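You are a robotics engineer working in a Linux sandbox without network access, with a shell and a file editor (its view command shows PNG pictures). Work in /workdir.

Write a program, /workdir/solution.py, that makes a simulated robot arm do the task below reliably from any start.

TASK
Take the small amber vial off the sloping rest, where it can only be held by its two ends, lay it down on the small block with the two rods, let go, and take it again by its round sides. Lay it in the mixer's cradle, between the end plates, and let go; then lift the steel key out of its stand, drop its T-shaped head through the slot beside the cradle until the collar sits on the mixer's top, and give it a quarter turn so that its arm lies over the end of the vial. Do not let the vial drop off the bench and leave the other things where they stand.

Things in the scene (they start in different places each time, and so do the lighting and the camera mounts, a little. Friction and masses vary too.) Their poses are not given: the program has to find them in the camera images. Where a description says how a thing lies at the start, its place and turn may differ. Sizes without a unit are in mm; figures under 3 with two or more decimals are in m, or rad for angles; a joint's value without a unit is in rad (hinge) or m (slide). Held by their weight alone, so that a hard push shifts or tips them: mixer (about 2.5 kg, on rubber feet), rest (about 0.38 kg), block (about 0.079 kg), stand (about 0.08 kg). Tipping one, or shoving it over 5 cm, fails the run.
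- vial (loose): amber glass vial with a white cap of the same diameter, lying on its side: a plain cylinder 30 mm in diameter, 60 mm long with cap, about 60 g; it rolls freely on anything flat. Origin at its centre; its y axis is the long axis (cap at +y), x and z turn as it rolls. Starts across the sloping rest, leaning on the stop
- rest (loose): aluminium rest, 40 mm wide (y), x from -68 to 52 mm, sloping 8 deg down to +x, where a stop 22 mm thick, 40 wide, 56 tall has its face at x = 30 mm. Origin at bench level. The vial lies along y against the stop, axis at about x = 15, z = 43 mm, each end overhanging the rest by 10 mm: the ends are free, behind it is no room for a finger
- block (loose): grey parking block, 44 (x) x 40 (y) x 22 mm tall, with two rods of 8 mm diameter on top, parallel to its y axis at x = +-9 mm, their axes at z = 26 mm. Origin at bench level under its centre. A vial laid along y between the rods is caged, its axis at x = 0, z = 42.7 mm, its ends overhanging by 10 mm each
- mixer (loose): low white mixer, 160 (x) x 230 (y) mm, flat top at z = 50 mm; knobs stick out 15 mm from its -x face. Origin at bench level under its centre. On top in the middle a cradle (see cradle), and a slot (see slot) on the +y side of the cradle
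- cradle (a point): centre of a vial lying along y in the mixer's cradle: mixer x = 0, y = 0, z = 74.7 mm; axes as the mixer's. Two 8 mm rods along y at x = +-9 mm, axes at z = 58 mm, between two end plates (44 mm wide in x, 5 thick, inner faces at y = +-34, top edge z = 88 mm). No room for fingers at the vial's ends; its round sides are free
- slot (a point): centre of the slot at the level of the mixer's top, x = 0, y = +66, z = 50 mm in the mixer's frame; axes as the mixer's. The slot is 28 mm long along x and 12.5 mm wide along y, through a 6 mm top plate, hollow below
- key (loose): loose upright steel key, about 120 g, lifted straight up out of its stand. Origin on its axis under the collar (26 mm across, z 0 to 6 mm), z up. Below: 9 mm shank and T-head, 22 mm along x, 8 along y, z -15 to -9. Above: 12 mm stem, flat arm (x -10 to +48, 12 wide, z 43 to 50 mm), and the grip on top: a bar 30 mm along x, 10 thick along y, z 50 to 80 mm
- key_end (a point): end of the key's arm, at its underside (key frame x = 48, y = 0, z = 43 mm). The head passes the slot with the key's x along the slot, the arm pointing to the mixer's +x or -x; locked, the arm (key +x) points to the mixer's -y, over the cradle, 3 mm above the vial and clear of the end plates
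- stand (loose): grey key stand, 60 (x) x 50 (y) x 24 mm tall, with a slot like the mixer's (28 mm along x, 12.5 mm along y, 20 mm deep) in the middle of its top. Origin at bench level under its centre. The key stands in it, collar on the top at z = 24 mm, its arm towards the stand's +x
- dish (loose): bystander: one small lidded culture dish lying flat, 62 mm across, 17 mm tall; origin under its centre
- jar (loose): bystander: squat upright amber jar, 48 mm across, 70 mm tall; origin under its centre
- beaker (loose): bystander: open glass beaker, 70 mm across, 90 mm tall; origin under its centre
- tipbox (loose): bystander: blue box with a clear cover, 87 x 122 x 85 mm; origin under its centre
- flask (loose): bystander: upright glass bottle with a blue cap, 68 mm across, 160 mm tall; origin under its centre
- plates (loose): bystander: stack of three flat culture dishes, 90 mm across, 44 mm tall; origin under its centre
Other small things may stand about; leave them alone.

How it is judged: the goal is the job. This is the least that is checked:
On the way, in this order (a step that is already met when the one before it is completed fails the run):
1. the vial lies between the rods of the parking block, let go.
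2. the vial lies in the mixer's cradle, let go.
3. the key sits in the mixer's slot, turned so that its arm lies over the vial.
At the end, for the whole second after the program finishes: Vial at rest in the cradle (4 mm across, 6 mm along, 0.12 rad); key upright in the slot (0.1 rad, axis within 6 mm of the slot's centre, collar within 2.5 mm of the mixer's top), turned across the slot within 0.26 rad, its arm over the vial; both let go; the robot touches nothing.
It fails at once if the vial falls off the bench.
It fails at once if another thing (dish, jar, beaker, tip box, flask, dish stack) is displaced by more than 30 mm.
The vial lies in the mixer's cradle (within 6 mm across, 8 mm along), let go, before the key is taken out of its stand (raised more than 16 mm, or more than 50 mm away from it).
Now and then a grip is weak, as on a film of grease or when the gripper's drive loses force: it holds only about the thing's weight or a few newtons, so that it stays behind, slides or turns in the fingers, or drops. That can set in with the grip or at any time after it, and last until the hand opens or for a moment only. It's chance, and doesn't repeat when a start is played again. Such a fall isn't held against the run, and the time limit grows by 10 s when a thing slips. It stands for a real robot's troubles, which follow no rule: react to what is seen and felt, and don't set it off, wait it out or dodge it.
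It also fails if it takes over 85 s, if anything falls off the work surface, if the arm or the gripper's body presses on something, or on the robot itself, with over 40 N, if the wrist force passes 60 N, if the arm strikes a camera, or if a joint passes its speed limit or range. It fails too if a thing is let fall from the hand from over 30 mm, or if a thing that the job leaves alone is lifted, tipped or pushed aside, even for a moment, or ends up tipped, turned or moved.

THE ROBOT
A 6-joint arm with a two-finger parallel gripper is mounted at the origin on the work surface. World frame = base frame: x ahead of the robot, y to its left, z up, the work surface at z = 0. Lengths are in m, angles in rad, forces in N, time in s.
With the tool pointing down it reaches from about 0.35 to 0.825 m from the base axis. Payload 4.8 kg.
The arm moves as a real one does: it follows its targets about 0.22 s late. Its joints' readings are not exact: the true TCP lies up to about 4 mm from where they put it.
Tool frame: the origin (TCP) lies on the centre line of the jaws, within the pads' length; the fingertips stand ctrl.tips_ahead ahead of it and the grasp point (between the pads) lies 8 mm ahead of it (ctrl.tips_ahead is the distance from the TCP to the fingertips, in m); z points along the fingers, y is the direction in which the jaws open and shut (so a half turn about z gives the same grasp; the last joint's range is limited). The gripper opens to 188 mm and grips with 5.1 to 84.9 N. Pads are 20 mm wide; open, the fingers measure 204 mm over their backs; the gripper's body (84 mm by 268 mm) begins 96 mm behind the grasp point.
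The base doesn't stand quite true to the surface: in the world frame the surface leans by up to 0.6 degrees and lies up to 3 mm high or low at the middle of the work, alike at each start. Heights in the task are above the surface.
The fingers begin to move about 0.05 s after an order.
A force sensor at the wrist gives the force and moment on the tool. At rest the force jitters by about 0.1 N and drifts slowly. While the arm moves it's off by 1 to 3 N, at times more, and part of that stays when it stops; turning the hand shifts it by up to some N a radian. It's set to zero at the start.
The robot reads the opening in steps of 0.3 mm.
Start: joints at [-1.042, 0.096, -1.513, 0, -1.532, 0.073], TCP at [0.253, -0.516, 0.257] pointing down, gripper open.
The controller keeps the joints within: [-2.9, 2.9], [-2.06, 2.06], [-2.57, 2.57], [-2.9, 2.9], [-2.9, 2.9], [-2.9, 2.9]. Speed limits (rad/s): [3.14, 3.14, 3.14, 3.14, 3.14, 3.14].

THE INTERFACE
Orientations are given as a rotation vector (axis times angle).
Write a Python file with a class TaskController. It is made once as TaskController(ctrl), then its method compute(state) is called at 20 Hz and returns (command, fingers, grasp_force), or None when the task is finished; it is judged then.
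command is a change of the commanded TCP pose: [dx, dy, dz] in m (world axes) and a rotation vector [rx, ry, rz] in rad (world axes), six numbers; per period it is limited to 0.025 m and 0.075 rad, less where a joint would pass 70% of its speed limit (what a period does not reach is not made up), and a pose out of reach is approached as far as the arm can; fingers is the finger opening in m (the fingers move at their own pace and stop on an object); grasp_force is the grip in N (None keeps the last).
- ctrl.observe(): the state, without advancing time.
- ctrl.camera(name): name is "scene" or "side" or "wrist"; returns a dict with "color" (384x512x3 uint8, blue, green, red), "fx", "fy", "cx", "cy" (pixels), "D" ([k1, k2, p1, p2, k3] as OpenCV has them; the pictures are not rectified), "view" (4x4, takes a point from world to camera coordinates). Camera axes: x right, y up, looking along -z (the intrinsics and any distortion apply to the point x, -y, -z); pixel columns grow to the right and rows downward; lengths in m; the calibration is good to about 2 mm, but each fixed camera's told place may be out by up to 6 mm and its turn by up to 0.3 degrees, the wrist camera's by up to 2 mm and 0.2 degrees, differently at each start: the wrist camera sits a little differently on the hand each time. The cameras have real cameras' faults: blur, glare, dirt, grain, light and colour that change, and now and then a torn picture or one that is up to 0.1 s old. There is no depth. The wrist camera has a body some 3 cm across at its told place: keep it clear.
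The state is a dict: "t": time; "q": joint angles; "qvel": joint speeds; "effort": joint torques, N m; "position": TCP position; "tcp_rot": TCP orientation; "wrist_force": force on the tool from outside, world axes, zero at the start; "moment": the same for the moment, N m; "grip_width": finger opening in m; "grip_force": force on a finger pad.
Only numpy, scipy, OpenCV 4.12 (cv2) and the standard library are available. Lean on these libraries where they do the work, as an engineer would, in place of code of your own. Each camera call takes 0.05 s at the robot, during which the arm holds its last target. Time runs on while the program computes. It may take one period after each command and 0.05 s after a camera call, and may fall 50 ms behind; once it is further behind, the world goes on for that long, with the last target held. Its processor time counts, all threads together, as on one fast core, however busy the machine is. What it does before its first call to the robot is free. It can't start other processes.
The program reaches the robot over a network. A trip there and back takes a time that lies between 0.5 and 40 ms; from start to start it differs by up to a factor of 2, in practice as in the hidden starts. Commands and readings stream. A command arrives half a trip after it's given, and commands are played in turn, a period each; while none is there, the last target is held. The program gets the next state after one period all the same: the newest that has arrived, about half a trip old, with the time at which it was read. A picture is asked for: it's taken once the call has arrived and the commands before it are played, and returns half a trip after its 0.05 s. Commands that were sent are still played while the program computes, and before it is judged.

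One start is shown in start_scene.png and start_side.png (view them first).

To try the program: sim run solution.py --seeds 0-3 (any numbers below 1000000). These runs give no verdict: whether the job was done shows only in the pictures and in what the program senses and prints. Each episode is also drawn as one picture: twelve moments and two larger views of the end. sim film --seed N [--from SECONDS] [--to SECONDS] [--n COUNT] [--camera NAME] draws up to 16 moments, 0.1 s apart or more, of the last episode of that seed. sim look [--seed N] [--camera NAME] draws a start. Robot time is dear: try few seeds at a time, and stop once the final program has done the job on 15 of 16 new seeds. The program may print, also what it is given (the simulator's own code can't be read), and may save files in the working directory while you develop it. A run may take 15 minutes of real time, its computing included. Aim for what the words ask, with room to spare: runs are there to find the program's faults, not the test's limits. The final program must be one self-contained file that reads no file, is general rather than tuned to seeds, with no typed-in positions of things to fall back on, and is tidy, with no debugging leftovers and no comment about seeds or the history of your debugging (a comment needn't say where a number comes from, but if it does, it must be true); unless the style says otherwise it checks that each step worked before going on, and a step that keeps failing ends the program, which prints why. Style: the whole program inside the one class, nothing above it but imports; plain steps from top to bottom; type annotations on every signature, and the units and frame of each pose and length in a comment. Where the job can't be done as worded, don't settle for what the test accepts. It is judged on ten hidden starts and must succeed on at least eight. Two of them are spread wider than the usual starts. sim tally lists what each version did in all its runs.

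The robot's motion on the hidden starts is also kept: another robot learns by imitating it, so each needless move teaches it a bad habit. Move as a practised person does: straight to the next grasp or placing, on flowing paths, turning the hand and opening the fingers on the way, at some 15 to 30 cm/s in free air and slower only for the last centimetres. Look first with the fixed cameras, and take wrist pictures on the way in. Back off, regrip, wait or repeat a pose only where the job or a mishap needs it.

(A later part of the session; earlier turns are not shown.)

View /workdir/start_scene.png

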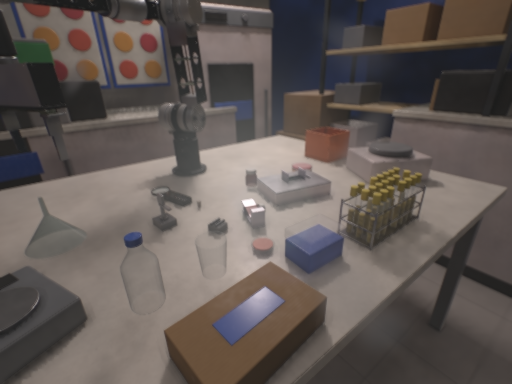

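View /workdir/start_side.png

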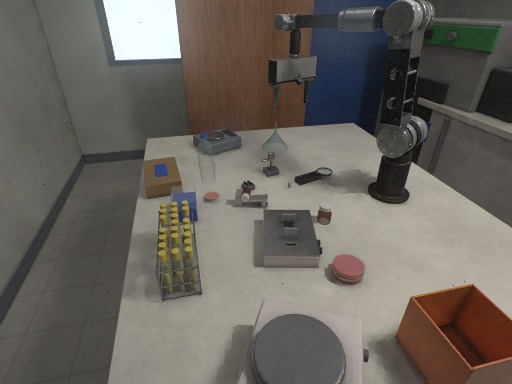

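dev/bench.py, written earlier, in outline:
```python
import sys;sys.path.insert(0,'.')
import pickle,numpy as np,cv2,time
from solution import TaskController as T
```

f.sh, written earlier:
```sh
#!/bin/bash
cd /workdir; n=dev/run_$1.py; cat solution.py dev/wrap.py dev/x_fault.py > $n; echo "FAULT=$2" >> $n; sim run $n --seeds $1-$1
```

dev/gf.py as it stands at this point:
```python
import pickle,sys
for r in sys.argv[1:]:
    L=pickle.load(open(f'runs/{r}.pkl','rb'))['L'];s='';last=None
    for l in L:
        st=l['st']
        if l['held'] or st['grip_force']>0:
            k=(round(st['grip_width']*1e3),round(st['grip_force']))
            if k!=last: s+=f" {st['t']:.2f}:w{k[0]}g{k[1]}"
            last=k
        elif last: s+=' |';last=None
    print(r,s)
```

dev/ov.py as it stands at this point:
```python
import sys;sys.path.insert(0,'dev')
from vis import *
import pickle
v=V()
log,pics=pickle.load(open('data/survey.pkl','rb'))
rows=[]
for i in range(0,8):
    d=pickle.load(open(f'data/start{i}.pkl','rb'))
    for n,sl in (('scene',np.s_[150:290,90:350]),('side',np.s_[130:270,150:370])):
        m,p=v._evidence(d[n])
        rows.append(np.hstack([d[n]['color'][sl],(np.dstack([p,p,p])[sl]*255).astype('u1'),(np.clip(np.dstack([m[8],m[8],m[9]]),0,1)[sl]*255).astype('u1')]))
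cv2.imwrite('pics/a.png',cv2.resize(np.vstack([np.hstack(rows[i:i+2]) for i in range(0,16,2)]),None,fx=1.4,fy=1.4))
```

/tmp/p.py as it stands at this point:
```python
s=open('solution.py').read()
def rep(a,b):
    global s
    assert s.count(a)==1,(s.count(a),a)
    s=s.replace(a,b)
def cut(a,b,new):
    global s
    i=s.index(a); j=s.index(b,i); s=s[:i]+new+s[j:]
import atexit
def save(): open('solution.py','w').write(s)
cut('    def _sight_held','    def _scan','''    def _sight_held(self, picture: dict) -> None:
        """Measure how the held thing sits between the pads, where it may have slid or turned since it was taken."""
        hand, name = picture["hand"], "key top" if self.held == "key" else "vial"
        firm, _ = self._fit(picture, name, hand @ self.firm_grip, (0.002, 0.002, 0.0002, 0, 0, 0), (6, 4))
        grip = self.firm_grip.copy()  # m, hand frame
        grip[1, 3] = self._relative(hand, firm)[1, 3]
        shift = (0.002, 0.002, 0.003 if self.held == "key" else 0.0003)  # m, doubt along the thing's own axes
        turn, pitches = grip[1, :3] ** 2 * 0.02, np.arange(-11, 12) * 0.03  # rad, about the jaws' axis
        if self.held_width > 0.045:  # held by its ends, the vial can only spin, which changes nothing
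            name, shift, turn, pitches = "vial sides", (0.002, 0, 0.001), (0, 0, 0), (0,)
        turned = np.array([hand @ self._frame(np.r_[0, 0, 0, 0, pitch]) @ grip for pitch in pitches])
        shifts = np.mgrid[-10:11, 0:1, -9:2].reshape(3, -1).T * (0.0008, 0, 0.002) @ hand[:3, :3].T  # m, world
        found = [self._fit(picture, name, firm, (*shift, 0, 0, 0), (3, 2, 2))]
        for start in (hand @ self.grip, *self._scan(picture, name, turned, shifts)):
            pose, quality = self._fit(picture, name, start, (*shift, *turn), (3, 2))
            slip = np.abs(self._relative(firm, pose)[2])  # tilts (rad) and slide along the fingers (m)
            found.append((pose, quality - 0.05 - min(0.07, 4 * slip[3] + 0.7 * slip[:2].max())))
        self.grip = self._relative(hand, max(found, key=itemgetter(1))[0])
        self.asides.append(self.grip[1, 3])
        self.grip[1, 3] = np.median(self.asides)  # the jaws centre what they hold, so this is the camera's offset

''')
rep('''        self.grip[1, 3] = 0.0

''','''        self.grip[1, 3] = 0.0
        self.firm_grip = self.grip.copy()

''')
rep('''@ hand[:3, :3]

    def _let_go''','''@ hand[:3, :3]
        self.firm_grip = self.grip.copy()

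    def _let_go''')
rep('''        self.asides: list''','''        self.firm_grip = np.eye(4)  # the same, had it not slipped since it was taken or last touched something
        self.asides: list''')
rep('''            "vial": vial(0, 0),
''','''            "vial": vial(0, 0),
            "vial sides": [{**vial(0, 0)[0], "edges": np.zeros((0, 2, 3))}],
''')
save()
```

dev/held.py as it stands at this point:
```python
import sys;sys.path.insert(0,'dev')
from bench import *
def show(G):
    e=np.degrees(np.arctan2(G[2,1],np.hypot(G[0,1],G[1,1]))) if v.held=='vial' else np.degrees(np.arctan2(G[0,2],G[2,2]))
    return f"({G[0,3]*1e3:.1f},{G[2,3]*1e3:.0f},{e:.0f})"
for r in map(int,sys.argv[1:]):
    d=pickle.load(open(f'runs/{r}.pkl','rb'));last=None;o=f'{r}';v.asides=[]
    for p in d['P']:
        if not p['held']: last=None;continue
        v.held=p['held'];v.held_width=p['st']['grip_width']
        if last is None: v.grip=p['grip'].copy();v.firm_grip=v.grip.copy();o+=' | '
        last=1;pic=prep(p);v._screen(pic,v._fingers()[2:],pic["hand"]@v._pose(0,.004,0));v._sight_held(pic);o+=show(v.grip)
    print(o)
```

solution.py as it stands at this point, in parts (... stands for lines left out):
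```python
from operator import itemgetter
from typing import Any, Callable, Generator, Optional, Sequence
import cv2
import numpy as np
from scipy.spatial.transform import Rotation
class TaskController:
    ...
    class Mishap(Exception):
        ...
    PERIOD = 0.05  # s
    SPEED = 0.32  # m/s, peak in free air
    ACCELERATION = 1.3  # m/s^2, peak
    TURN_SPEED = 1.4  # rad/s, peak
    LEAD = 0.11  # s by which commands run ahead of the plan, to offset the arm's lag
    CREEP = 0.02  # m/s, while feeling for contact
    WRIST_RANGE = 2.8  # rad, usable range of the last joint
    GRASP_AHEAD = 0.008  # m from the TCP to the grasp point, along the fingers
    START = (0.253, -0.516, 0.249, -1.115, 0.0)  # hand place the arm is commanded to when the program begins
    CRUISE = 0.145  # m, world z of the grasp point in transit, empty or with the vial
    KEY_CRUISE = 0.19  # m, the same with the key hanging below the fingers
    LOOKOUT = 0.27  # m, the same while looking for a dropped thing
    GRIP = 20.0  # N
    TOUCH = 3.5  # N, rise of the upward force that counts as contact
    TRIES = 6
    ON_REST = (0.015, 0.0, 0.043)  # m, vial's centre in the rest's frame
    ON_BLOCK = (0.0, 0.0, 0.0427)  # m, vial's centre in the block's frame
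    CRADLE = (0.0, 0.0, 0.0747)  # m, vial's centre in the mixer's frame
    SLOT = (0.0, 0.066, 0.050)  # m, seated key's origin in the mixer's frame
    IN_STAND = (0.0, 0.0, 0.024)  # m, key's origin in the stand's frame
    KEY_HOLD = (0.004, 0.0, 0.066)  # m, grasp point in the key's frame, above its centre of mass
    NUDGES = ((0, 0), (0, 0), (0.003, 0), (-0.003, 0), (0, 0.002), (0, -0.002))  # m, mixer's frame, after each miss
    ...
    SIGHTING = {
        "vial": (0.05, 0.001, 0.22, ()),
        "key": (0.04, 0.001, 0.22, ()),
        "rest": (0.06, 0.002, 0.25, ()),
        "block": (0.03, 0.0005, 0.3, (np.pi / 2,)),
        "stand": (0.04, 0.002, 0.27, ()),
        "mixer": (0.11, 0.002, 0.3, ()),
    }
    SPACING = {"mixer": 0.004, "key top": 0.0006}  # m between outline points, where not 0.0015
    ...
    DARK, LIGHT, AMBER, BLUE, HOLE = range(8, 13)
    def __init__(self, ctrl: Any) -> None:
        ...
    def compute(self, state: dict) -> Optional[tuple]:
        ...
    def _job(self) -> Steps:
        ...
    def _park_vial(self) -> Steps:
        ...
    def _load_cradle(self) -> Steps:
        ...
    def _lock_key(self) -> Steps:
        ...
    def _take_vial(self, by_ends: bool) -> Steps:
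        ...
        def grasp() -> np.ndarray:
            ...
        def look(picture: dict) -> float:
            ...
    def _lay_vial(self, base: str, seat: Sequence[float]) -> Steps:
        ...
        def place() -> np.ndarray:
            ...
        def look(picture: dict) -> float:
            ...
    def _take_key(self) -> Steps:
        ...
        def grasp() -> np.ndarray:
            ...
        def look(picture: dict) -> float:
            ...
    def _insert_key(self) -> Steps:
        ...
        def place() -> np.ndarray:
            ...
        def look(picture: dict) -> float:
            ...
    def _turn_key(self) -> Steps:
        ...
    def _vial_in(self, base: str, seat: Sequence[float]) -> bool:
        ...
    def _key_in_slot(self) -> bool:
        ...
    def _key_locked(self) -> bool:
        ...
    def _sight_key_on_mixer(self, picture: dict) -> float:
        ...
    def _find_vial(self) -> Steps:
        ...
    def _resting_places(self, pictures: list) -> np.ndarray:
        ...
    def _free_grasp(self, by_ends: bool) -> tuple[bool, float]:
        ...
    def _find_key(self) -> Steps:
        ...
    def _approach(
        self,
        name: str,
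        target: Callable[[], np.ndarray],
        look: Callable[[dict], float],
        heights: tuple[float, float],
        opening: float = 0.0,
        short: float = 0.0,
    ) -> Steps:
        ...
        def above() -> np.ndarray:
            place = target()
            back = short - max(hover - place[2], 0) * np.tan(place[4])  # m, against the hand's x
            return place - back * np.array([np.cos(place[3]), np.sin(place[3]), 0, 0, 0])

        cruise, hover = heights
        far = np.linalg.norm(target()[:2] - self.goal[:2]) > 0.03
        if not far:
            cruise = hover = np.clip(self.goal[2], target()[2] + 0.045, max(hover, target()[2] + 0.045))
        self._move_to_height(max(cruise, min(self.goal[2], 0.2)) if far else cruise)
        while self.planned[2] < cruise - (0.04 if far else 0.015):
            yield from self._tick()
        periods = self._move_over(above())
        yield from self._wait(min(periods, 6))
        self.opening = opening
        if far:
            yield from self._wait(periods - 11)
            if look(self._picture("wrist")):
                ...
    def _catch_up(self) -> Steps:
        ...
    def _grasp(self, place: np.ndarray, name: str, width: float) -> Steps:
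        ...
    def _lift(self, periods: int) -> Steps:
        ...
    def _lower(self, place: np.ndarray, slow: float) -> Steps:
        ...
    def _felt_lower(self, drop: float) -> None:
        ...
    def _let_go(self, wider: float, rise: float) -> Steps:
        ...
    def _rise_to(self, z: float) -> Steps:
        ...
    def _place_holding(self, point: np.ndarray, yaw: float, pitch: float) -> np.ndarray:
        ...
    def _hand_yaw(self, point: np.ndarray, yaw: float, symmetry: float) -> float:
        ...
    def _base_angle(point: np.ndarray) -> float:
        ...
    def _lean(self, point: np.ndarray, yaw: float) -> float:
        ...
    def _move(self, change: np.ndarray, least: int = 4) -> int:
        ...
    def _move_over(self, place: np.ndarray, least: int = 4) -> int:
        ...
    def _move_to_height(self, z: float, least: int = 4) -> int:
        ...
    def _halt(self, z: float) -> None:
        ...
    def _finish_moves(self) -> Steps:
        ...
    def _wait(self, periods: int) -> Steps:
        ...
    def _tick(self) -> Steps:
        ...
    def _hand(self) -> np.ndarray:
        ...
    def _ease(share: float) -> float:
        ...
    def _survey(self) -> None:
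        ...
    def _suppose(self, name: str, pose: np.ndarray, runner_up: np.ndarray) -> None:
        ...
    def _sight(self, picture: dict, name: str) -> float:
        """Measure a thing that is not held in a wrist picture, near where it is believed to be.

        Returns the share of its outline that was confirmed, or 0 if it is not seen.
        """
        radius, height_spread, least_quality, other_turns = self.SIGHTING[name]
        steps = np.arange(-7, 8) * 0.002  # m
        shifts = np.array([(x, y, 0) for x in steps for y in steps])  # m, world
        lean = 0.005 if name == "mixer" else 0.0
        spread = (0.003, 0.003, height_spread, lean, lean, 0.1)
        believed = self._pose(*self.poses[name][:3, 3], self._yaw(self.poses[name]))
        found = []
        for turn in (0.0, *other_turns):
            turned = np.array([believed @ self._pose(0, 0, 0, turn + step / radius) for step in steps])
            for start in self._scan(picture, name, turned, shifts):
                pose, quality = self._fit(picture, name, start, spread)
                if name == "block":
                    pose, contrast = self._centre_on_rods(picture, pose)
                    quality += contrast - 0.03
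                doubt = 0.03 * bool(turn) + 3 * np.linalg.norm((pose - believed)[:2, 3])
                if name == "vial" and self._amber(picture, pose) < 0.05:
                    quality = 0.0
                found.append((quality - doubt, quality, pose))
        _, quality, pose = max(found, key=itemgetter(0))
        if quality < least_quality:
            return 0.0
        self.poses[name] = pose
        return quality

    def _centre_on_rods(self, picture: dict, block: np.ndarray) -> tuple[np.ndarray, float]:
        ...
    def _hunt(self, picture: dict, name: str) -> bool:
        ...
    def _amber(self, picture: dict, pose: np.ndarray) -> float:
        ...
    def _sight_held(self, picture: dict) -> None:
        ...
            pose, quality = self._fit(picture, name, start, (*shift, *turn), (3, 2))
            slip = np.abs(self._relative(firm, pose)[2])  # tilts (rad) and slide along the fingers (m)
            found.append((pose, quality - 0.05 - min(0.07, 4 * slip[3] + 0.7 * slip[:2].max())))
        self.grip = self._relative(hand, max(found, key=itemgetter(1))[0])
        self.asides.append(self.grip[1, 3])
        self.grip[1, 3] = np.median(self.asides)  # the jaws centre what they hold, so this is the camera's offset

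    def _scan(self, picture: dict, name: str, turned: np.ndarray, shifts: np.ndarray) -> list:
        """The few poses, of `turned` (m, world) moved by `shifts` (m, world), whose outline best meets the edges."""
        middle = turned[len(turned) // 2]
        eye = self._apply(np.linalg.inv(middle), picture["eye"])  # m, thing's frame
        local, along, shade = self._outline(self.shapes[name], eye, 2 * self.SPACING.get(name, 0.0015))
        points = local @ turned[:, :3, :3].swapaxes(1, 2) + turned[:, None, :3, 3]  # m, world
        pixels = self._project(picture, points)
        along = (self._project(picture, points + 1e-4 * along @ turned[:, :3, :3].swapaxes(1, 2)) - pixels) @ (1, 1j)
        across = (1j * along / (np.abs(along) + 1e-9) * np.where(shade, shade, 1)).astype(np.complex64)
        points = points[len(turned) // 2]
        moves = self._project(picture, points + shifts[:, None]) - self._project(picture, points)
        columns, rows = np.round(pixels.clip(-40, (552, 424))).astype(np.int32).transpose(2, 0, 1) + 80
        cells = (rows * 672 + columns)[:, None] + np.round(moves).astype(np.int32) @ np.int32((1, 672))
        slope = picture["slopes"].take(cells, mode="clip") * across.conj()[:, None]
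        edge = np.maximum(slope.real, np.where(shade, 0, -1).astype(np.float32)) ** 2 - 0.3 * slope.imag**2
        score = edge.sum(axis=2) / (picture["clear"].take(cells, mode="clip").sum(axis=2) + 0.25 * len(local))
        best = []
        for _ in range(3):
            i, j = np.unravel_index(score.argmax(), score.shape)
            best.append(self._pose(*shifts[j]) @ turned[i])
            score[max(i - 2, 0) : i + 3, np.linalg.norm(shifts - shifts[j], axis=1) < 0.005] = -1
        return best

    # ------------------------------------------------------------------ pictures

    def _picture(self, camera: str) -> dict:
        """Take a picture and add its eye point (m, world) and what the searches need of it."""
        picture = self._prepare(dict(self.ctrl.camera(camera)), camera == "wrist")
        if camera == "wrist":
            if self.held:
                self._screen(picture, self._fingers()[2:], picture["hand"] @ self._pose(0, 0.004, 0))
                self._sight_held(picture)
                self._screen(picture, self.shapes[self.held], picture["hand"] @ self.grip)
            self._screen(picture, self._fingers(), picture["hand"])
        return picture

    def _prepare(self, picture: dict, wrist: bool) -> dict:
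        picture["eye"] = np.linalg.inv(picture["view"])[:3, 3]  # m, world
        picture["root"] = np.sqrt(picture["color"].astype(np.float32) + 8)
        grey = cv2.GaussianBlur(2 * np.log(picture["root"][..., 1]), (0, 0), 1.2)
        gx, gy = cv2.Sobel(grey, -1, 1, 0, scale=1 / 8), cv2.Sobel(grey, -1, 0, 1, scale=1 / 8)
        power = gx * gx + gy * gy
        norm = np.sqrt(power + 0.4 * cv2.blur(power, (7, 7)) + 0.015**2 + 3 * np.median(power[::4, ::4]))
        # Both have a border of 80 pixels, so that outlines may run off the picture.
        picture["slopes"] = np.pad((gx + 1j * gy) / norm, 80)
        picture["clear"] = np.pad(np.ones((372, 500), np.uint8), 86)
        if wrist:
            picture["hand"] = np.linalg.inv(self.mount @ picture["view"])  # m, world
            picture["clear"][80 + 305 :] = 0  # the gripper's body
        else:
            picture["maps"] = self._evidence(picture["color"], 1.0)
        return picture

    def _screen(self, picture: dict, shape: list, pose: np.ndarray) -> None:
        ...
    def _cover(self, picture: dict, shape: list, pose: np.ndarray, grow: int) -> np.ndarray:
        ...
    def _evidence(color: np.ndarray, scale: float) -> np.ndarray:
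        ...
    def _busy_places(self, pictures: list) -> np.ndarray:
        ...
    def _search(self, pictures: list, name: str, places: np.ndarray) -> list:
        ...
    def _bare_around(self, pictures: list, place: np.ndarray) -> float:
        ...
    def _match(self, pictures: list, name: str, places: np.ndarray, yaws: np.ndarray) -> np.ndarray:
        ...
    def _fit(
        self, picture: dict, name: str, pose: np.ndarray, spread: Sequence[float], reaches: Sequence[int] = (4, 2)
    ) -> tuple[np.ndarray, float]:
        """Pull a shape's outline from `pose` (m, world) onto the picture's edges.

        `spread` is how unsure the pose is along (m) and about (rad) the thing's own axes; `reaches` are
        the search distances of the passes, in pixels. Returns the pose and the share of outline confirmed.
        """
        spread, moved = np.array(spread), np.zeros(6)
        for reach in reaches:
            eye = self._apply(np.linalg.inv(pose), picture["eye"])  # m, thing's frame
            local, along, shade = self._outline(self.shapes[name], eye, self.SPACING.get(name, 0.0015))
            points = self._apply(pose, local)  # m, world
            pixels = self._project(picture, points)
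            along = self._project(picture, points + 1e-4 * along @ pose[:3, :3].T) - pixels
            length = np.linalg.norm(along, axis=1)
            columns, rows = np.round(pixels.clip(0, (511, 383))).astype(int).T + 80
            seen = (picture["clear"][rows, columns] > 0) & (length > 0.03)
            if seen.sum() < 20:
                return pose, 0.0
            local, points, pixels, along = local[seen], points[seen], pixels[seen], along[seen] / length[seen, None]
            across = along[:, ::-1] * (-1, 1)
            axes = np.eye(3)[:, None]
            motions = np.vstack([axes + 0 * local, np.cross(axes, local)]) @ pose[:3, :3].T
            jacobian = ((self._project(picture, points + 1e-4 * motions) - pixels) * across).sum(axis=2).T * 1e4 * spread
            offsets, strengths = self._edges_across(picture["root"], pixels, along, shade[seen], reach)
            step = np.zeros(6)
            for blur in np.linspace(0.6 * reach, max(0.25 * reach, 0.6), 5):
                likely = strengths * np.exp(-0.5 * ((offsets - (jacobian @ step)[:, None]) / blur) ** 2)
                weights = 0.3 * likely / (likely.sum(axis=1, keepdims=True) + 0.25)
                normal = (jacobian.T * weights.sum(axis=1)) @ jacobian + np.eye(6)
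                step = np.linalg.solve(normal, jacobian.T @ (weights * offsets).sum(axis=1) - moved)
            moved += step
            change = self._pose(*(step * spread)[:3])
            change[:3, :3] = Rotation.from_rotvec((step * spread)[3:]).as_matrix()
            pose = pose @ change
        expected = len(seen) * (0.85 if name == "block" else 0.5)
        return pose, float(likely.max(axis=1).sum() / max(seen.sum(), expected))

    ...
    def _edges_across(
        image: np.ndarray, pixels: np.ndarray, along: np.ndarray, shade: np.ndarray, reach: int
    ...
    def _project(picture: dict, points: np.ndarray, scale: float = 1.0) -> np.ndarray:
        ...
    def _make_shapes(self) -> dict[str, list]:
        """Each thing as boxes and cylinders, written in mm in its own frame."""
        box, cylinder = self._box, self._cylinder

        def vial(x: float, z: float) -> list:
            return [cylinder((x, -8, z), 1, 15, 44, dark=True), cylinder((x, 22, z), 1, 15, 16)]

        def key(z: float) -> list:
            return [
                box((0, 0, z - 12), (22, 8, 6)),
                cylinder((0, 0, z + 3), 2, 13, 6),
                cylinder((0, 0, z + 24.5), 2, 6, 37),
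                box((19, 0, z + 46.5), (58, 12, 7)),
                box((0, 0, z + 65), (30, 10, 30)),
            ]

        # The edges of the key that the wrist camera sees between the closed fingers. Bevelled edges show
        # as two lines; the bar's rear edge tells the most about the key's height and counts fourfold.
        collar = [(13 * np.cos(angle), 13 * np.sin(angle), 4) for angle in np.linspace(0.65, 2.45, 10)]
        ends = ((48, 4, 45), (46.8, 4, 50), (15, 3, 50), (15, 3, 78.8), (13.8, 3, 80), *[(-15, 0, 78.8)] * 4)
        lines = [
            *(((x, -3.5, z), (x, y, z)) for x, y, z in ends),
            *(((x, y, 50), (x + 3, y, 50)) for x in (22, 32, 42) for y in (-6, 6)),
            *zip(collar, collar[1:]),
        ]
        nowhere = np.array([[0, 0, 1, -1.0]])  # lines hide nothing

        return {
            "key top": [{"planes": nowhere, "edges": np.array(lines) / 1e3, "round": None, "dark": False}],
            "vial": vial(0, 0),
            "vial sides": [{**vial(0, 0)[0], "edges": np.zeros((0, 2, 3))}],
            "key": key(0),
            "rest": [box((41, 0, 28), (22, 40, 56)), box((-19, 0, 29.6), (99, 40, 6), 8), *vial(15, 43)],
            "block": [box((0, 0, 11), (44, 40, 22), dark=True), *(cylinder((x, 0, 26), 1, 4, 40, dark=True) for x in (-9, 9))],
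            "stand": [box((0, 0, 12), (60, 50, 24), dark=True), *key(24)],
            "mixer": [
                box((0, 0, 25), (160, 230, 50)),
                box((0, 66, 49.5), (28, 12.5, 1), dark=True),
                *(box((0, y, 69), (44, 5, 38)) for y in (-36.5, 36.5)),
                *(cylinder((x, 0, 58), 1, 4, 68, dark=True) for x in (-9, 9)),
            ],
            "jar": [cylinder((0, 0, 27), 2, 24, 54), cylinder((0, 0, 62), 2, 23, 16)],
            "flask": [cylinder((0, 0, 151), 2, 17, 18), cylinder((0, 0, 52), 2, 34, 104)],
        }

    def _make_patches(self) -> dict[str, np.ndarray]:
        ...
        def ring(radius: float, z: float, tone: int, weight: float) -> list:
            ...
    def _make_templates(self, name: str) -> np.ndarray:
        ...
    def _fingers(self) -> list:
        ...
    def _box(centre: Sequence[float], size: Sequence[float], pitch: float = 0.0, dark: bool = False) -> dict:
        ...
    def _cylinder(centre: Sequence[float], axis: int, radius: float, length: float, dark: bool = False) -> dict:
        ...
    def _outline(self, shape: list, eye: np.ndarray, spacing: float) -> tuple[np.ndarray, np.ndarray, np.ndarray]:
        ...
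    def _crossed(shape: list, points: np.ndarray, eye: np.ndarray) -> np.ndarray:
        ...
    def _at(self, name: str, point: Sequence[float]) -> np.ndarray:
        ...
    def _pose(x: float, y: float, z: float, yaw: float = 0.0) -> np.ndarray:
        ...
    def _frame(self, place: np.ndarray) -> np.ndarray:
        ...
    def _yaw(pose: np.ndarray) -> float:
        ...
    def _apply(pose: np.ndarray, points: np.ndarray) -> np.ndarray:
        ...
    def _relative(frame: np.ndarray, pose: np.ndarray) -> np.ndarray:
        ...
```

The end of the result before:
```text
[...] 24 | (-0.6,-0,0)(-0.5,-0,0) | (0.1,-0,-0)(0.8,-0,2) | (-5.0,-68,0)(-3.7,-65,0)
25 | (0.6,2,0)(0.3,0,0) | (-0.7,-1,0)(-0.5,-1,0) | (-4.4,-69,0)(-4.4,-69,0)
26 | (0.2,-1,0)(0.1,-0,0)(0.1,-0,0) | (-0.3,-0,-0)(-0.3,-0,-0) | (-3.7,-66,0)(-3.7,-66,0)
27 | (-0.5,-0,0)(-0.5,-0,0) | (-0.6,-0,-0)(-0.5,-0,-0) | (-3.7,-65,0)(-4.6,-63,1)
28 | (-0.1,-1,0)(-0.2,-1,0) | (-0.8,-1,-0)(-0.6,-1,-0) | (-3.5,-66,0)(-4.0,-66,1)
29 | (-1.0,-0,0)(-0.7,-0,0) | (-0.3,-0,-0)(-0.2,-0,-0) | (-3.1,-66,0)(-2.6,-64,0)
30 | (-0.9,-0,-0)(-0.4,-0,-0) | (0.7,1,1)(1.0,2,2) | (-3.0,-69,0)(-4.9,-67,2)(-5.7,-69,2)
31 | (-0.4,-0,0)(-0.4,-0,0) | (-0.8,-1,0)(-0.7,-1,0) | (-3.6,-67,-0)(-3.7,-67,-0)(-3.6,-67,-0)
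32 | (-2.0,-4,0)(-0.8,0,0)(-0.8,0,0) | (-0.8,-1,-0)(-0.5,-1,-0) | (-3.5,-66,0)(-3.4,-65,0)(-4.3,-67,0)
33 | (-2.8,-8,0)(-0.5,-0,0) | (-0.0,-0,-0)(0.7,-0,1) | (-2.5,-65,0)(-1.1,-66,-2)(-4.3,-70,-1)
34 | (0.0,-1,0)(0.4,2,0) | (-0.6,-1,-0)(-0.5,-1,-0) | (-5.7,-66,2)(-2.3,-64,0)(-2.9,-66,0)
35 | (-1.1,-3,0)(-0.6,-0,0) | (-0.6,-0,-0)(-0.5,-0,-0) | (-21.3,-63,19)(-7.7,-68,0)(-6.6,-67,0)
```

```bash
cd /workdir && export OMP_NUM_THREADS=1 OPENBLAS_NUM_THREADS=1; cat > dev/kk.py <<'E'
import sys;sys.path.insert(0,'dev')
from bench import *
ims=[]
for r,i,T in ((23,30,(-11,-73,.12)),(20,17,(10,-72,-.2)),(20,18,(9,-72,-.2))):
    d=pickle.load(open(f'runs/{r}.pkl','rb'));p=d['P'][i];g0=[q for q in d['P'] if q['held']=='key'][0]['grip']
    v.held='key';v.held_width=.01;v.asides=[];v.grip=g0.copy();v.firm_grip=g0.copy()
    pic=prep(p);v._screen(pic,v._fingers()[2:],pic["hand"]@v._pose(0,.004,0));log=[];fit=v._fit
    v._fit=lambda *a:(log.append((a[2],)+fit(*a)),log[-1][1:])[1]
    v._sight_held(pic);v._fit(pic,'key top',pic['hand']@v._frame(np.r_[T[0]/1e3,.001,T[1]/1e3,0,T[2]]),(.002,.002,.003,0,.02,0),(3,2));del v._fit
    for S,Q,q in log[1:]:
        G=v._relative(pic['hand'],Q);S=v._relative(pic['hand'],S);print(r,i,S[:3,3]*1e3,f"{np.degrees(np.arctan2(S[0,2],S[2,2])):.0f}",'->',G[:3,3]*1e3,f"{np.degrees(np.arctan2(G[0,2],G[2,2])):.0f} q{q:.2f}")
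        c=np.array([245,140]);cr=p['color'][140:315,245:330]
        im=cv2.resize(cv2.convertScaleAbs(cr,alpha=130/np.median(cr[:90])),None,fx=3.5,fy=3.5,interpolation=cv2.INTER_CUBIC)
        l,al,sh=v._outline(v.shapes['key top'],v._apply(np.linalg.inv(Q),pic['eye']),.0015)
        for u in v._project(pic,v._apply(Q,l)): cv2.circle(im,((u+.5-c)*3.5).astype(int),1,(0,255,0) if pic['clear'][int(u[1])+80,int(u[0])+80] else (0,0,255))
        cv2.putText(im,f"{r}:{i} {q:.2f}",(5,20),0,.6,(0,255,255),2);ims+=[im]
cv2.imwrite('pics/a.png',np.vstack([np.hstack(ims[i:i+6]) for i in range(0,len(ims),6)]))
E
python3 dev/kk.py
```

View /workdir/pics/a.png

```text
23 30 [ -4.3   2.  -66. ] -0 -> [ -3.8   2.3 -64.7] -0 q0.53
23 30 [ -4.   0. -66.] -0 -> [ -3.8   0.9 -64.8] -0 q0.37
23 30 [-14.    2.  -61.2] 14 -> [-14.    2.1 -58.1] 14 q0.69
23 30 [  4.7   2.  -75.6] -10 -> [  4.6   1.9 -74.6] -10 q0.43
23 30 [ -0.5   2.  -74.1] -5 -> [ -0.4   1.8 -72. ] -5 q0.51
23 30 [-11.   1. -73.] 7 -> [-10.9   0.8 -74.6] 7 q0.58
20 17 [ -1.4   1.5 -66.1] -0 -> [ -2.4   1.4 -69.4] -0 q0.41
20 17 [ -4.  -0. -66.] -0 -> [ -1.9   1.3 -64.1] -0 q0.35
20 17 [  8.2   1.5 -75.4] -12 -> [  9.4   1.9 -75.4] -13 q0.47
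20 17 [ 11.4   1.5 -67.4] -12 -> [ 11.7   2.  -68.7] -13 q0.36
20 17 [  7.4   1.5 -81.4] -12 -> [  8.9   1.9 -77.3] -13 q0.48
20 17 [ 10.   1. -72.] -11 -> [ 11.2   2.  -70. ] -12 q0.37
20 18 [ -1.7   1.1 -66.1] 0 -> [ -2.5   0.8 -68.8] 0 q0.47
20 18 [ -4.   0. -66.] 0 -> [ -3.3   1.1 -67.3] -1 q0.27
20 18 [  7.1   1.1 -73.6] -10 -> [  7.4   1.1 -73.8] -11 q0.45
20 18 [-15.1   1.1 -78.5] 15 -> [-15.1   0.1 -77.3] 16 q0.43
20 18 [ 12.1   1.1 -72.7] -15 -> [ 11.1   1.1 -73.7] -14 q0.38
20 18 [  9.   1. -72.] -11 -> [  7.9   1.2 -73.5] -11 q0.42
```

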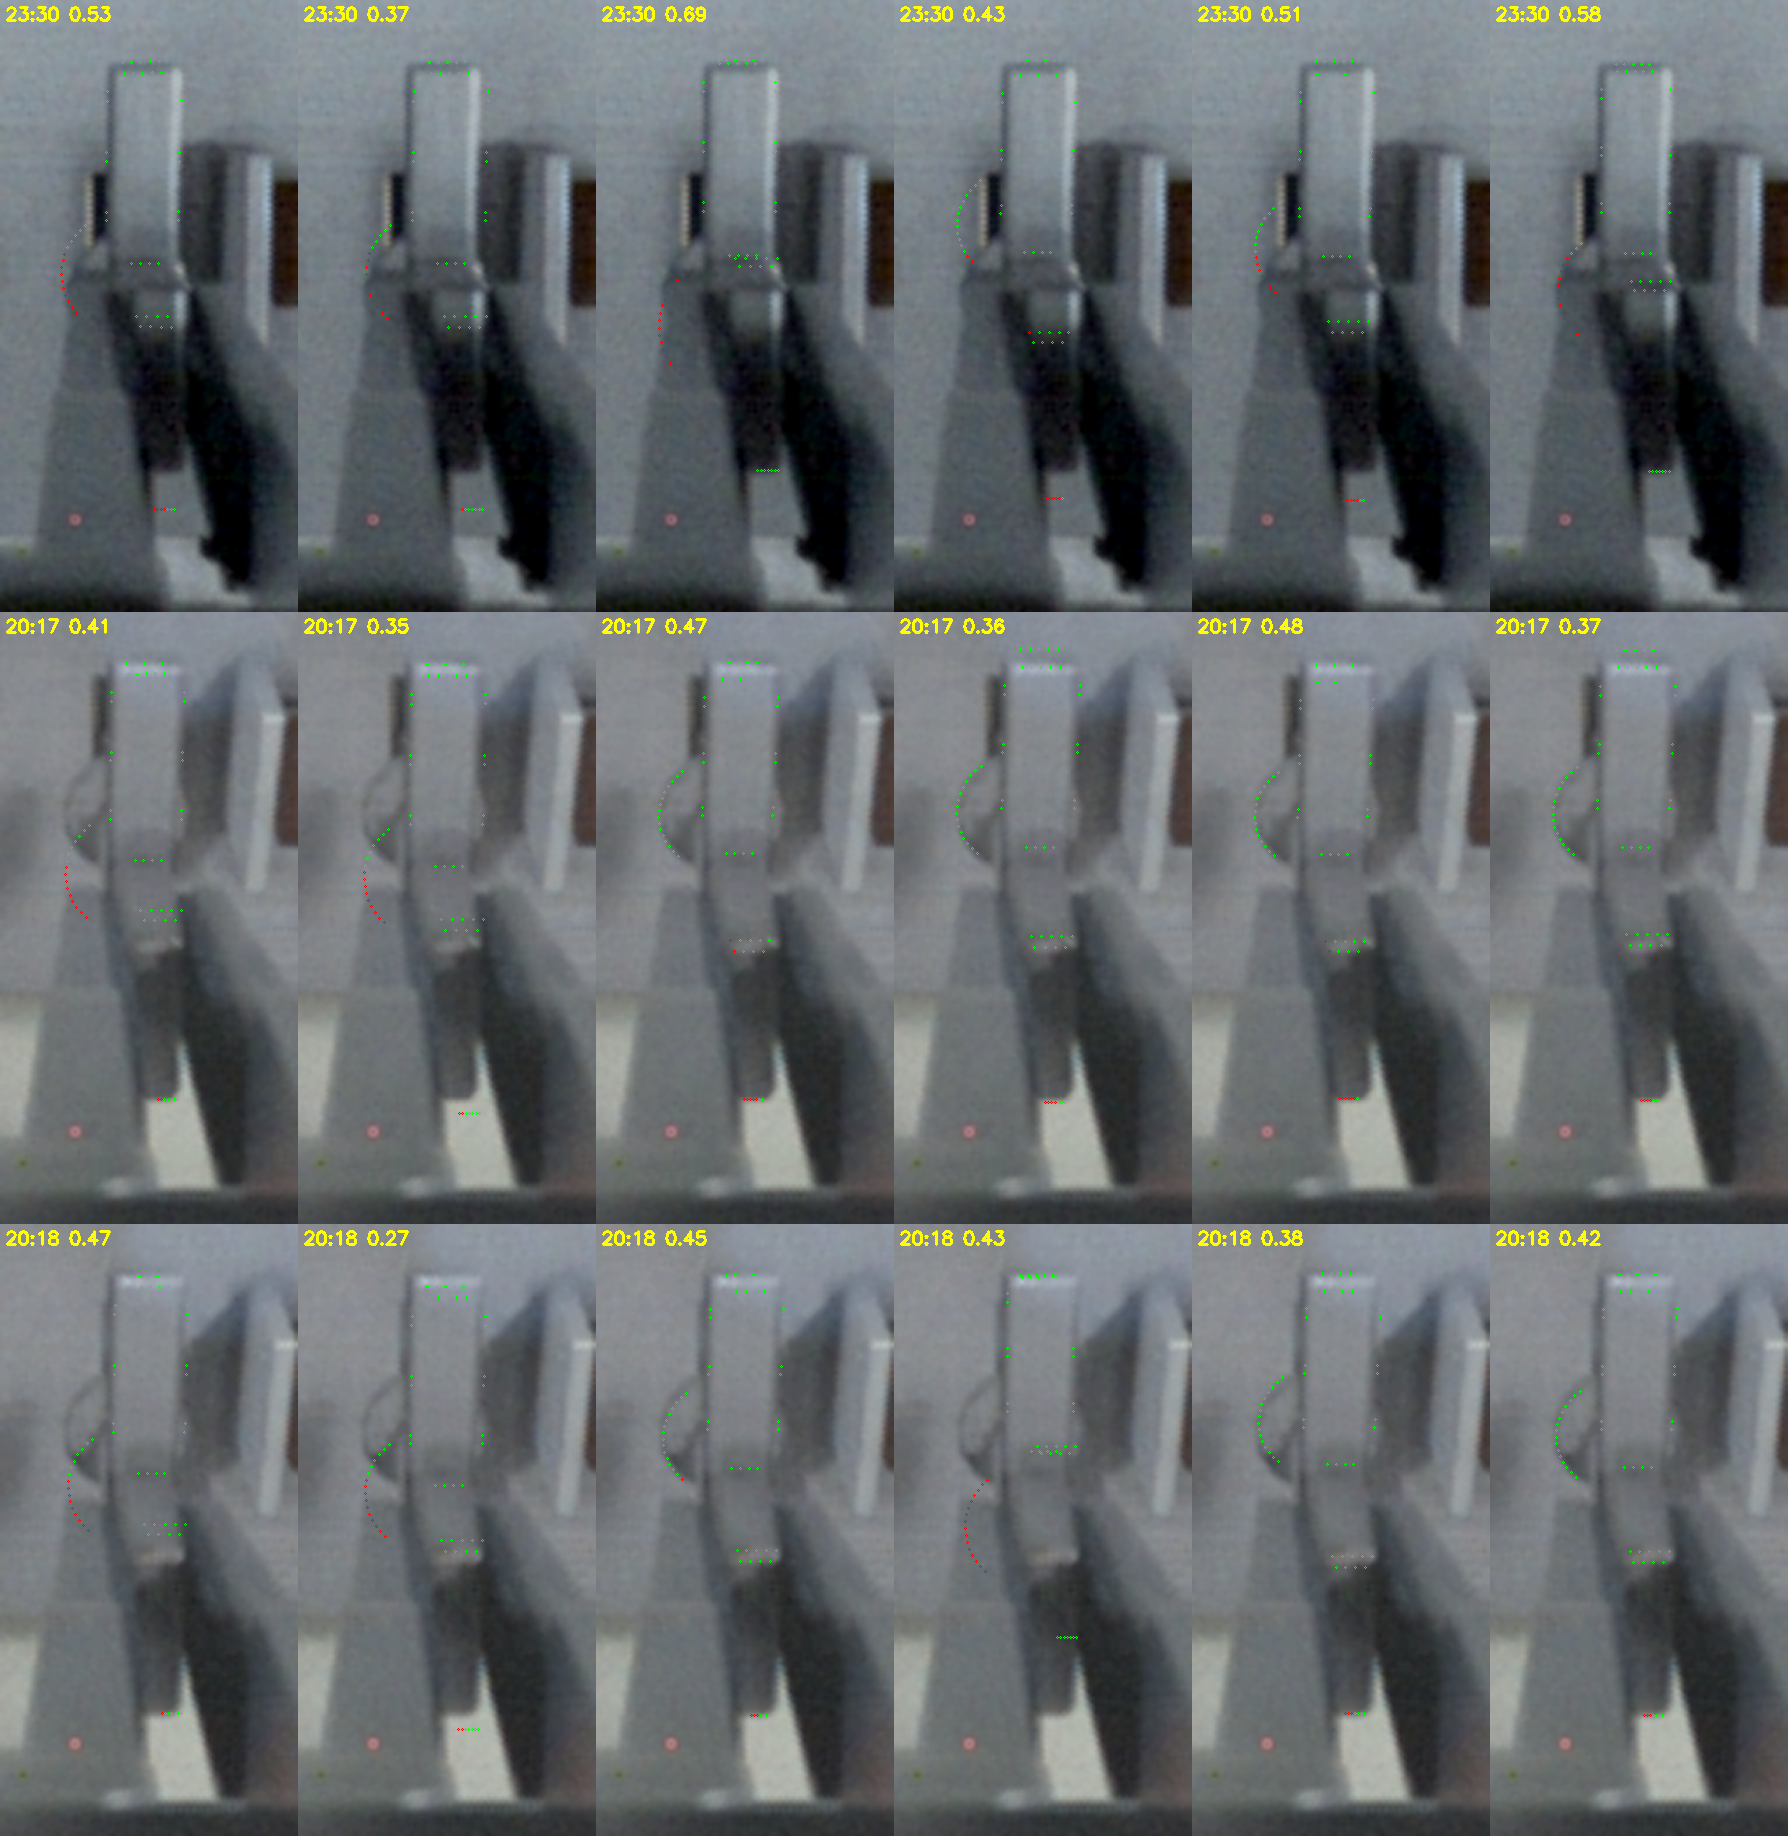

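```bash
cd /workdir && export OMP_NUM_THREADS=1 OPENBLAS_NUM_THREADS=1; cat /tmp/lib.py - > /tmp/p.py <<'E'
rep('''expected = len(seen) * (0.85 if name == "block" else 0.5)''','''expected = len(seen) * {"block": 0.85, "key top": 0.95}.get(name, 0.5)  # hiding points must not pay''')
cut('    def _picture(','    def _prepare(','''    def _picture(self, camera: str, moving: bool = False) -> dict:
        """Take a picture and prepare it. One from the wrist at rest also measures the held thing."""
        picture = self._prepare(dict(self.ctrl.camera(camera)), camera == "wrist")
        if camera == "wrist":
            if self.held and not moving:
                self._screen(picture, self._fingers()[2:3], picture["hand"] @ self._pose(0, 0.004, 0))
                self._sight_held(picture)
            if self.held:
                self._screen(picture, self.shapes[self.held], picture["hand"] @ self.grip)
            self._screen(picture, self._fingers(), picture["hand"])
        return picture

''')
rep('if look(self._picture("wrist")):','if look(self._picture("wrist", moving=True)):')
rep('''(picture["clear"].take(cells, mode="clip").sum(axis=2) + 0.25 * len(local))''','''(np.maximum(clear, 0.95 * len(local) * (name == "key top")) + 0.25 * len(local))''')
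rep('''        score = edge.sum''','''        clear = picture["clear"].take(cells, mode="clip").sum(axis=2)
        score = edge.sum''')
save()
E
python3 /tmp/p.py; sed -i 's/_fingers()\[2:\]/_fingers()[2:3]/' dev/kk.py dev/held.py dev/kz.py; python3 dev/kk.py; sed -i "s/o+=' | '$/o+=' | ';last=1;continue/" dev/held.py;  python3 dev/held.py 10 11 12 13 14 16 17 18 19 20 21 23 24 25 26 27 28 29 30 31 32 33 34 35
```

```text
23 30 [ -4.3   2.  -65.9] -0 -> [ -3.7   2.3 -64.4] -0 q0.44
23 30 [ -4.   0. -66.] -0 -> [ -3.8   0.9 -64.8] -0 q0.32
23 30 [ 12.9   2.  -78.7] -15 -> [ 13.3   1.5 -80.2] -16 q0.47
23 30 [  4.7   2.  -75.6] -10 -> [  4.7   1.8 -74.9] -10 q0.40
23 30 [-14.    2.  -61.2] 14 -> [-14.    2.1 -58.1] 14 q0.54
23 30 [-11.   1. -73.] 7 -> [-10.9   0.8 -74.7] 7 q0.47
20 17 [ -1.2   1.5 -66.1] -0 -> [ -2.5   1.3 -69.4] -0 q0.39
20 17 [ -4.  -0. -66.] -0 -> [ -1.9   1.3 -64.1] -0 q0.30
20 17 [  8.2   1.5 -75.4] -12 -> [  9.4   1.9 -75.4] -13 q0.51
20 17 [ 11.4   1.5 -69.4] -12 -> [ 11.5   2.  -69.6] -12 q0.42
20 17 [  6.6   1.5 -81.4] -12 -> [  7.8   1.3 -77.4] -12 q0.47
20 17 [ 10.   1. -72.] -11 -> [ 11.1   2.  -70. ] -12 q0.43
20 18 [ -1.6   1.1 -66.1] 0 -> [ -2.5   0.8 -68.8] 0 q0.42
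20 18 [ -4.   0. -66.] 0 -> [ -3.3   1.1 -67.3] -1 q0.23
20 18 [  6.3   1.1 -75.6] -10 -> [  7.2   1.1 -74.2] -11 q0.50
20 18 [ 12.1   1.1 -72.7] -15 -> [ 11.2   1.2 -73.5] -14 q0.41
20 18 [  4.2   1.1 -81.4] -12 -> [  5.5   0.9 -80.2] -12 q0.45
20 18 [  9.   1. -72.] -11 -> [  7.9   1.2 -73.6] -11 q0.46
10 | (-0.2,-1,0) | (-0.7,-0,-1) | (-3.4,-64,0)
11 | (0.3,-0,0) | (0.3,-0,-0) | (-2.2,-61,0)
12 | (-0.5,0,0) | (-0.5,-0,-0) | (-2.1,-61,0)
13 | (-0.5,-1,-0)(-0.5,-1,-0) | (-0.2,-0,-0) | (-3.5,-63,0)
14 | (-0.8,-0,-0) | (-1.0,-0,-0) |  | (-8.0,-66,0)(-8.7,-69,0)
16 | (-0.0,-0,0) | (-0.4,-0,-0) | (-3.8,-64,0)
17 | (-0.6,-1,-0) | (-1.3,-1,-0) | (-3.4,-66,0)
18 | (-0.5,-0,0) | (-0.5,-0,-0) | (-3.8,-68,0)
19 | (-0.6,-0,-0) | (-0.6,-0,-0) | (-3.0,-64,0)
20 | (-3.8,-6,-0)(-2.6,-2,0) | (-3.8,-4,10)(-4.3,-6,11) | (9.5,-78,-13)(9.7,-76,-13)(9.1,-74,-13)
21 | (0.0,-1,0)(0.0,-1,0) | (-1.0,-0,-0) | (-5.2,-65,0)
23 |  | (-1.7,-13,-0)(-1.6,-12,-0)(-1.5,-12,-0) |  | (-2.8,-8,-0) | (0.1,-1,0) | (-3.7,-64,-0)
24 | (-0.5,-0,0) | (0.8,-0,2) | (-3.7,-65,0)
25 | (0.3,0,0) | (-0.5,-1,0) | (-4.4,-69,0)
26 | (0.1,-0,0)(0.1,-0,0) | (-0.3,-0,-0) | (-3.7,-66,0)
27 | (-0.5,-0,0) | (-0.5,-0,-0) | (-4.6,-63,1)
28 | (-0.2,-1,0) | (-0.6,-1,-0) | (-3.5,-66,0)
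29 | (-0.7,-0,0) | (-0.2,-0,-0) | (-2.6,-64,0)
30 | (-0.4,-0,-0) | (-0.0,-1,-0) | (-5.5,-74,-0)(-6.0,-68,3)
31 | (-0.4,-0,0) | (-0.7,-1,0) | (-3.7,-67,-0)(-0.8,-69,-3)
32 | (-0.8,0,0)(-0.8,0,0) | (-0.5,-1,-0) | (-3.4,-65,0)(-4.3,-67,0)
33 | (-0.5,-0,0) | (0.7,-0,2) | (-1.1,-66,-2)(-4.3,-69,-1)
34 | (0.4,2,0) | (-0.5,-1,-0) | (-2.3,-64,0)(-2.9,-66,0)
35 | (-0.6,-0,0) | (-0.5,-0,-0) | (-7.8,-69,0)(-6.6,-67,0)
```

```bash
cd /workdir && export OMP_NUM_THREADS=1 OPENBLAS_NUM_THREADS=1; cat /tmp/lib.py - > /tmp/p.py <<'E'
cut('    def _sight_held','    def _scan','''    def _sight_held(self, picture: dict) -> None:
        """Measure how the held thing sits between the pads, where it may have slid or turned since it was taken."""
        hand, key = picture["hand"], self.held == "key"
        firm, _ = self._fit(picture, self.held, hand @ self.firm_grip, (0.002, 0.002, 0.0002, 0, 0, 0), (6, 4, 2))
        self.asides.append(self._relative(hand, firm)[1, 3])
        # The jaws centre what they hold, so any offset along their travel is the camera's own and never changes.
        self.grip[1, 3] = self.firm_grip[1, 3] = np.median(self.asides)
        jaws = self.firm_grip[1, :3] ** 2  # marks the thing's own axis that lies along the jaws' travel
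        name, shift = "key top" if key else "vial", (1 - jaws) * (0.002, 0.002, 0.003 if key else 0.0006)  # m
        turn, pitches = jaws * 0.02, np.arange(-11, 12) * 0.03  # rad
        if self.held_width > 0.045:  # held by its ends, the vial can only spin, which changes nothing
            name, turn, pitches = "vial sides", np.zeros(3), (0,)
        turned = np.array([hand @ self._frame(np.r_[0, 0, 0, 0, pitch]) @ self.firm_grip for pitch in pitches])
        shifts = np.mgrid[-10:11, 0:1, -9:1].reshape(3, -1).T * (0.0008, 0, 0.002) @ hand[:3, :3].T  # m, world
        firm, quality = self._fit(picture, name, hand @ self.firm_grip, (*shift, 0, 0, 0), (6, 3, 2))
        found = [(quality, firm)]
        for start in (hand @ self.grip, *self._scan(picture, name, turned, shifts, 5)):
            pose, quality = self._fit(picture, name, start, (*shift, *turn), (3, 2))
            slip = self._relative(firm, pose)[2]  # tilts (rad) and slide up the fingers (m)
            doubt = min(0.07, 4 * abs(slip[3]) + 0.7 * np.abs(slip[:2]).max()) + 20 * max(slip[3], 0)
            found.append((quality - 0.04 - doubt, pose))
        self.grip = self._relative(hand, max(found, key=itemgetter(0))[1])

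''')
rep('shifts: np.ndarray) -> list:','shifts: np.ndarray, count: int) -> list:')
rep('"""The few poses, of `turned`','"""The `count` poses, of `turned`')
rep('''        for _ in range(3):
            i, j''','''        for _ in range(count):
            i, j''')
rep('self._scan(picture, name, turned, shifts):','self._scan(picture, name, turned, shifts, 3):')
cut('        # The edges of the key that','        nowhere =','''        # The edges of the key that the wrist camera sees between the closed fingers. Bevelled edges show
        # as two lines; the bar's rear edge tells the most about the key's height and counts fourfold.
        collar = [(13 * np.cos(angle), 13 * np.sin(angle), 4) for angle in np.linspace(0.65, 2.45, 10)]
        ends = ((48, 4, 45), (46.8, 4, 50), (15, 3, 50), (15, 3, 78.8), (13.8, 3, 80), *[(-15, 0, 78.8)] * 4)
        lines = [((x, -3.5, z), (x, y, z)) for x, y, z in ends] + list(zip(collar, collar[1:]))
''')
rep('''                self._screen(picture, self._fingers()[2:3], picture["hand"] @ self._pose(0, 0.004, 0))
''','''                self._screen(picture, self._fingers()[2:3], picture["hand"] @ self._pose(0, 0.004, 0))
''')
save()
E
python3 /tmp/p.py; python3 dev/kk.py | head -8; sed -i 's/o+=show(v.grip)/o+=show(v.grip)+f"y{v.asides[-1]*1e3:.1f}"/' dev/held.py; python3 dev/held.py 10 11 12 13 14 16 17 18 19 20 21 23 24 25 26 27 28 29 30 31 32 33 34 35
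```

```text
23 30 [ -4.    2.1 -66. ] -0 -> [ -3.8   2.1 -64.5] -0 q0.31
23 30 [ -4.    2.1 -66. ] -0 -> [ -3.1   2.1 -65.1] -1 q0.33
23 30 [-12.7   2.1 -79. ] 7 -> [-12.5   2.1 -77.3] 7 q0.44
23 30 [ 14.1   2.1 -80.2] -17 -> [ 14.6   2.1 -80.2] -17 q0.44
23 30 [  9.    2.1 -79.4] -12 -> [  8.8   2.1 -81.3] -12 q0.43
23 30 [-15.3   2.1 -67.7] 12 -> [-14.8   2.1 -67.9] 12 q0.42
23 30 [-11.1   2.1 -73. ] 7 -> [-11.5   2.1 -74.7] 7 q0.42
23 30 [-11.   1. -73.] 7 -> [-11.    1.1 -74.7] 7 q0.46
10 | (-0.2,-0,0)y0.6 | (-0.7,-0,-1)y0.6 | (-3.5,-64,0)y1.0
11 | (0.3,-0,0)y0.1 | (0.2,-1,-0)y0.5 | (-2.2,-61,0)y0.6
12 | (-0.7,-0,0)y2.2 | (-0.5,-0,-0)y2.3 | (-2.1,-61,0)y2.5
13 | (-0.4,-0,-0)y0.4(-0.4,-0,-0)y0.4 | (-0.4,-1,-0)y0.8 | (-3.5,-63,0)y0.8
14 | (-0.9,-1,-0)y0.7 | (-0.9,-0,-0)y0.5 |  | (-7.9,-66,0)y1.8(-9.3,-68,1)y1.8
16 | (-0.1,-0,0)y1.2 | (-0.3,-0,-0)y1.1 | (-3.1,-65,-1)y1.7
17 | (-0.5,-1,-0)y-0.2 | (-1.3,-1,-0)y-0.2 | (-3.3,-66,0)y0.3
18 | (-0.4,-0,0)y2.1 | (-0.5,-0,-0)y2.3 | (-3.9,-68,0)y2.8
19 | (-0.7,-0,-0)y2.6 | (-0.6,-0,-0)y2.4 | (-2.9,-64,0)y2.9
20 | (-3.9,-6,-0)y2.4(-2.6,-2,0)y2.2 | (-4.3,-6,10)y2.9(-4.2,-4,9)y3.7 | (12.9,-73,-14)y1.3(9.7,-76,-14)y2.1(9.2,-74,-13)y2.9
21 | (0.1,-0,0)y0.8(0.1,-0,0)y0.9 | (-1.0,-0,-0)y0.9 | (-5.1,-65,0)y1.5
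23 |  | (-1.8,-13,-0)y1.8(-1.7,-13,-0)y1.8(-1.7,-13,-0)y1.5 |  | (-2.1,-6,-0)y0.9 | (0.3,-1,0)y1.1 | (13.5,-80,-16)y2.1
24 | (-0.5,-0,0)y0.6 | (0.8,-1,2)y1.3 | (-3.7,-65,0)y1.1
25 | (0.1,-0,0)y-0.8 | (-0.5,-1,0)y-0.7 | (-4.4,-68,0)y-0.3
26 | (0.1,-0,0)y1.3(0.1,-0,0)y1.3 | (-0.3,-0,-0)y1.5 | (-3.8,-66,0)y1.7
27 | (-0.6,-0,0)y1.3 | (-0.5,-0,-0)y1.1 | (-4.4,-64,1)y1.7
28 | (-0.2,-1,0)y0.1 | (-0.7,-1,-0)y0.4 | (-3.4,-66,0)y1.0
29 | (-0.7,-0,0)y0.3 | (-0.2,-0,-0)y0.7 | (-2.6,-64,0)y0.8
30 | (-0.4,-1,-0)y0.2 | (-0.2,-1,-0)y0.7 | (-5.6,-74,-0)y1.2(-5.6,-69,2)y1.1
31 | (-0.4,-0,0)y-0.1 | (-0.7,-1,0)y-0.1 | (-2.9,-59,-0)y0.5(-0.4,-69,-4)y0.6
32 | (-0.9,-0,0)y1.5(-0.9,-0,0)y1.4 | (-0.6,-1,-0)y1.7 | (-3.4,-65,0)y1.7(-4.1,-66,0)y1.6
33 | (-0.5,-0,0)y2.2 | (0.8,-0,2)y2.5 | (-1.0,-66,-2)y2.6(2.6,-65,-5)y1.5
34 | (-0.2,-0,0)y0.4 | (-0.6,-1,-0)y0.8 | (-2.2,-64,0)y1.2(-2.9,-66,0)y1.1
35 | (-0.6,-0,0)y1.4 | (-0.6,-0,-0)y1.8 | (3.6,-67,-9)y2.2(-6.4,-67,0)y2.4
```

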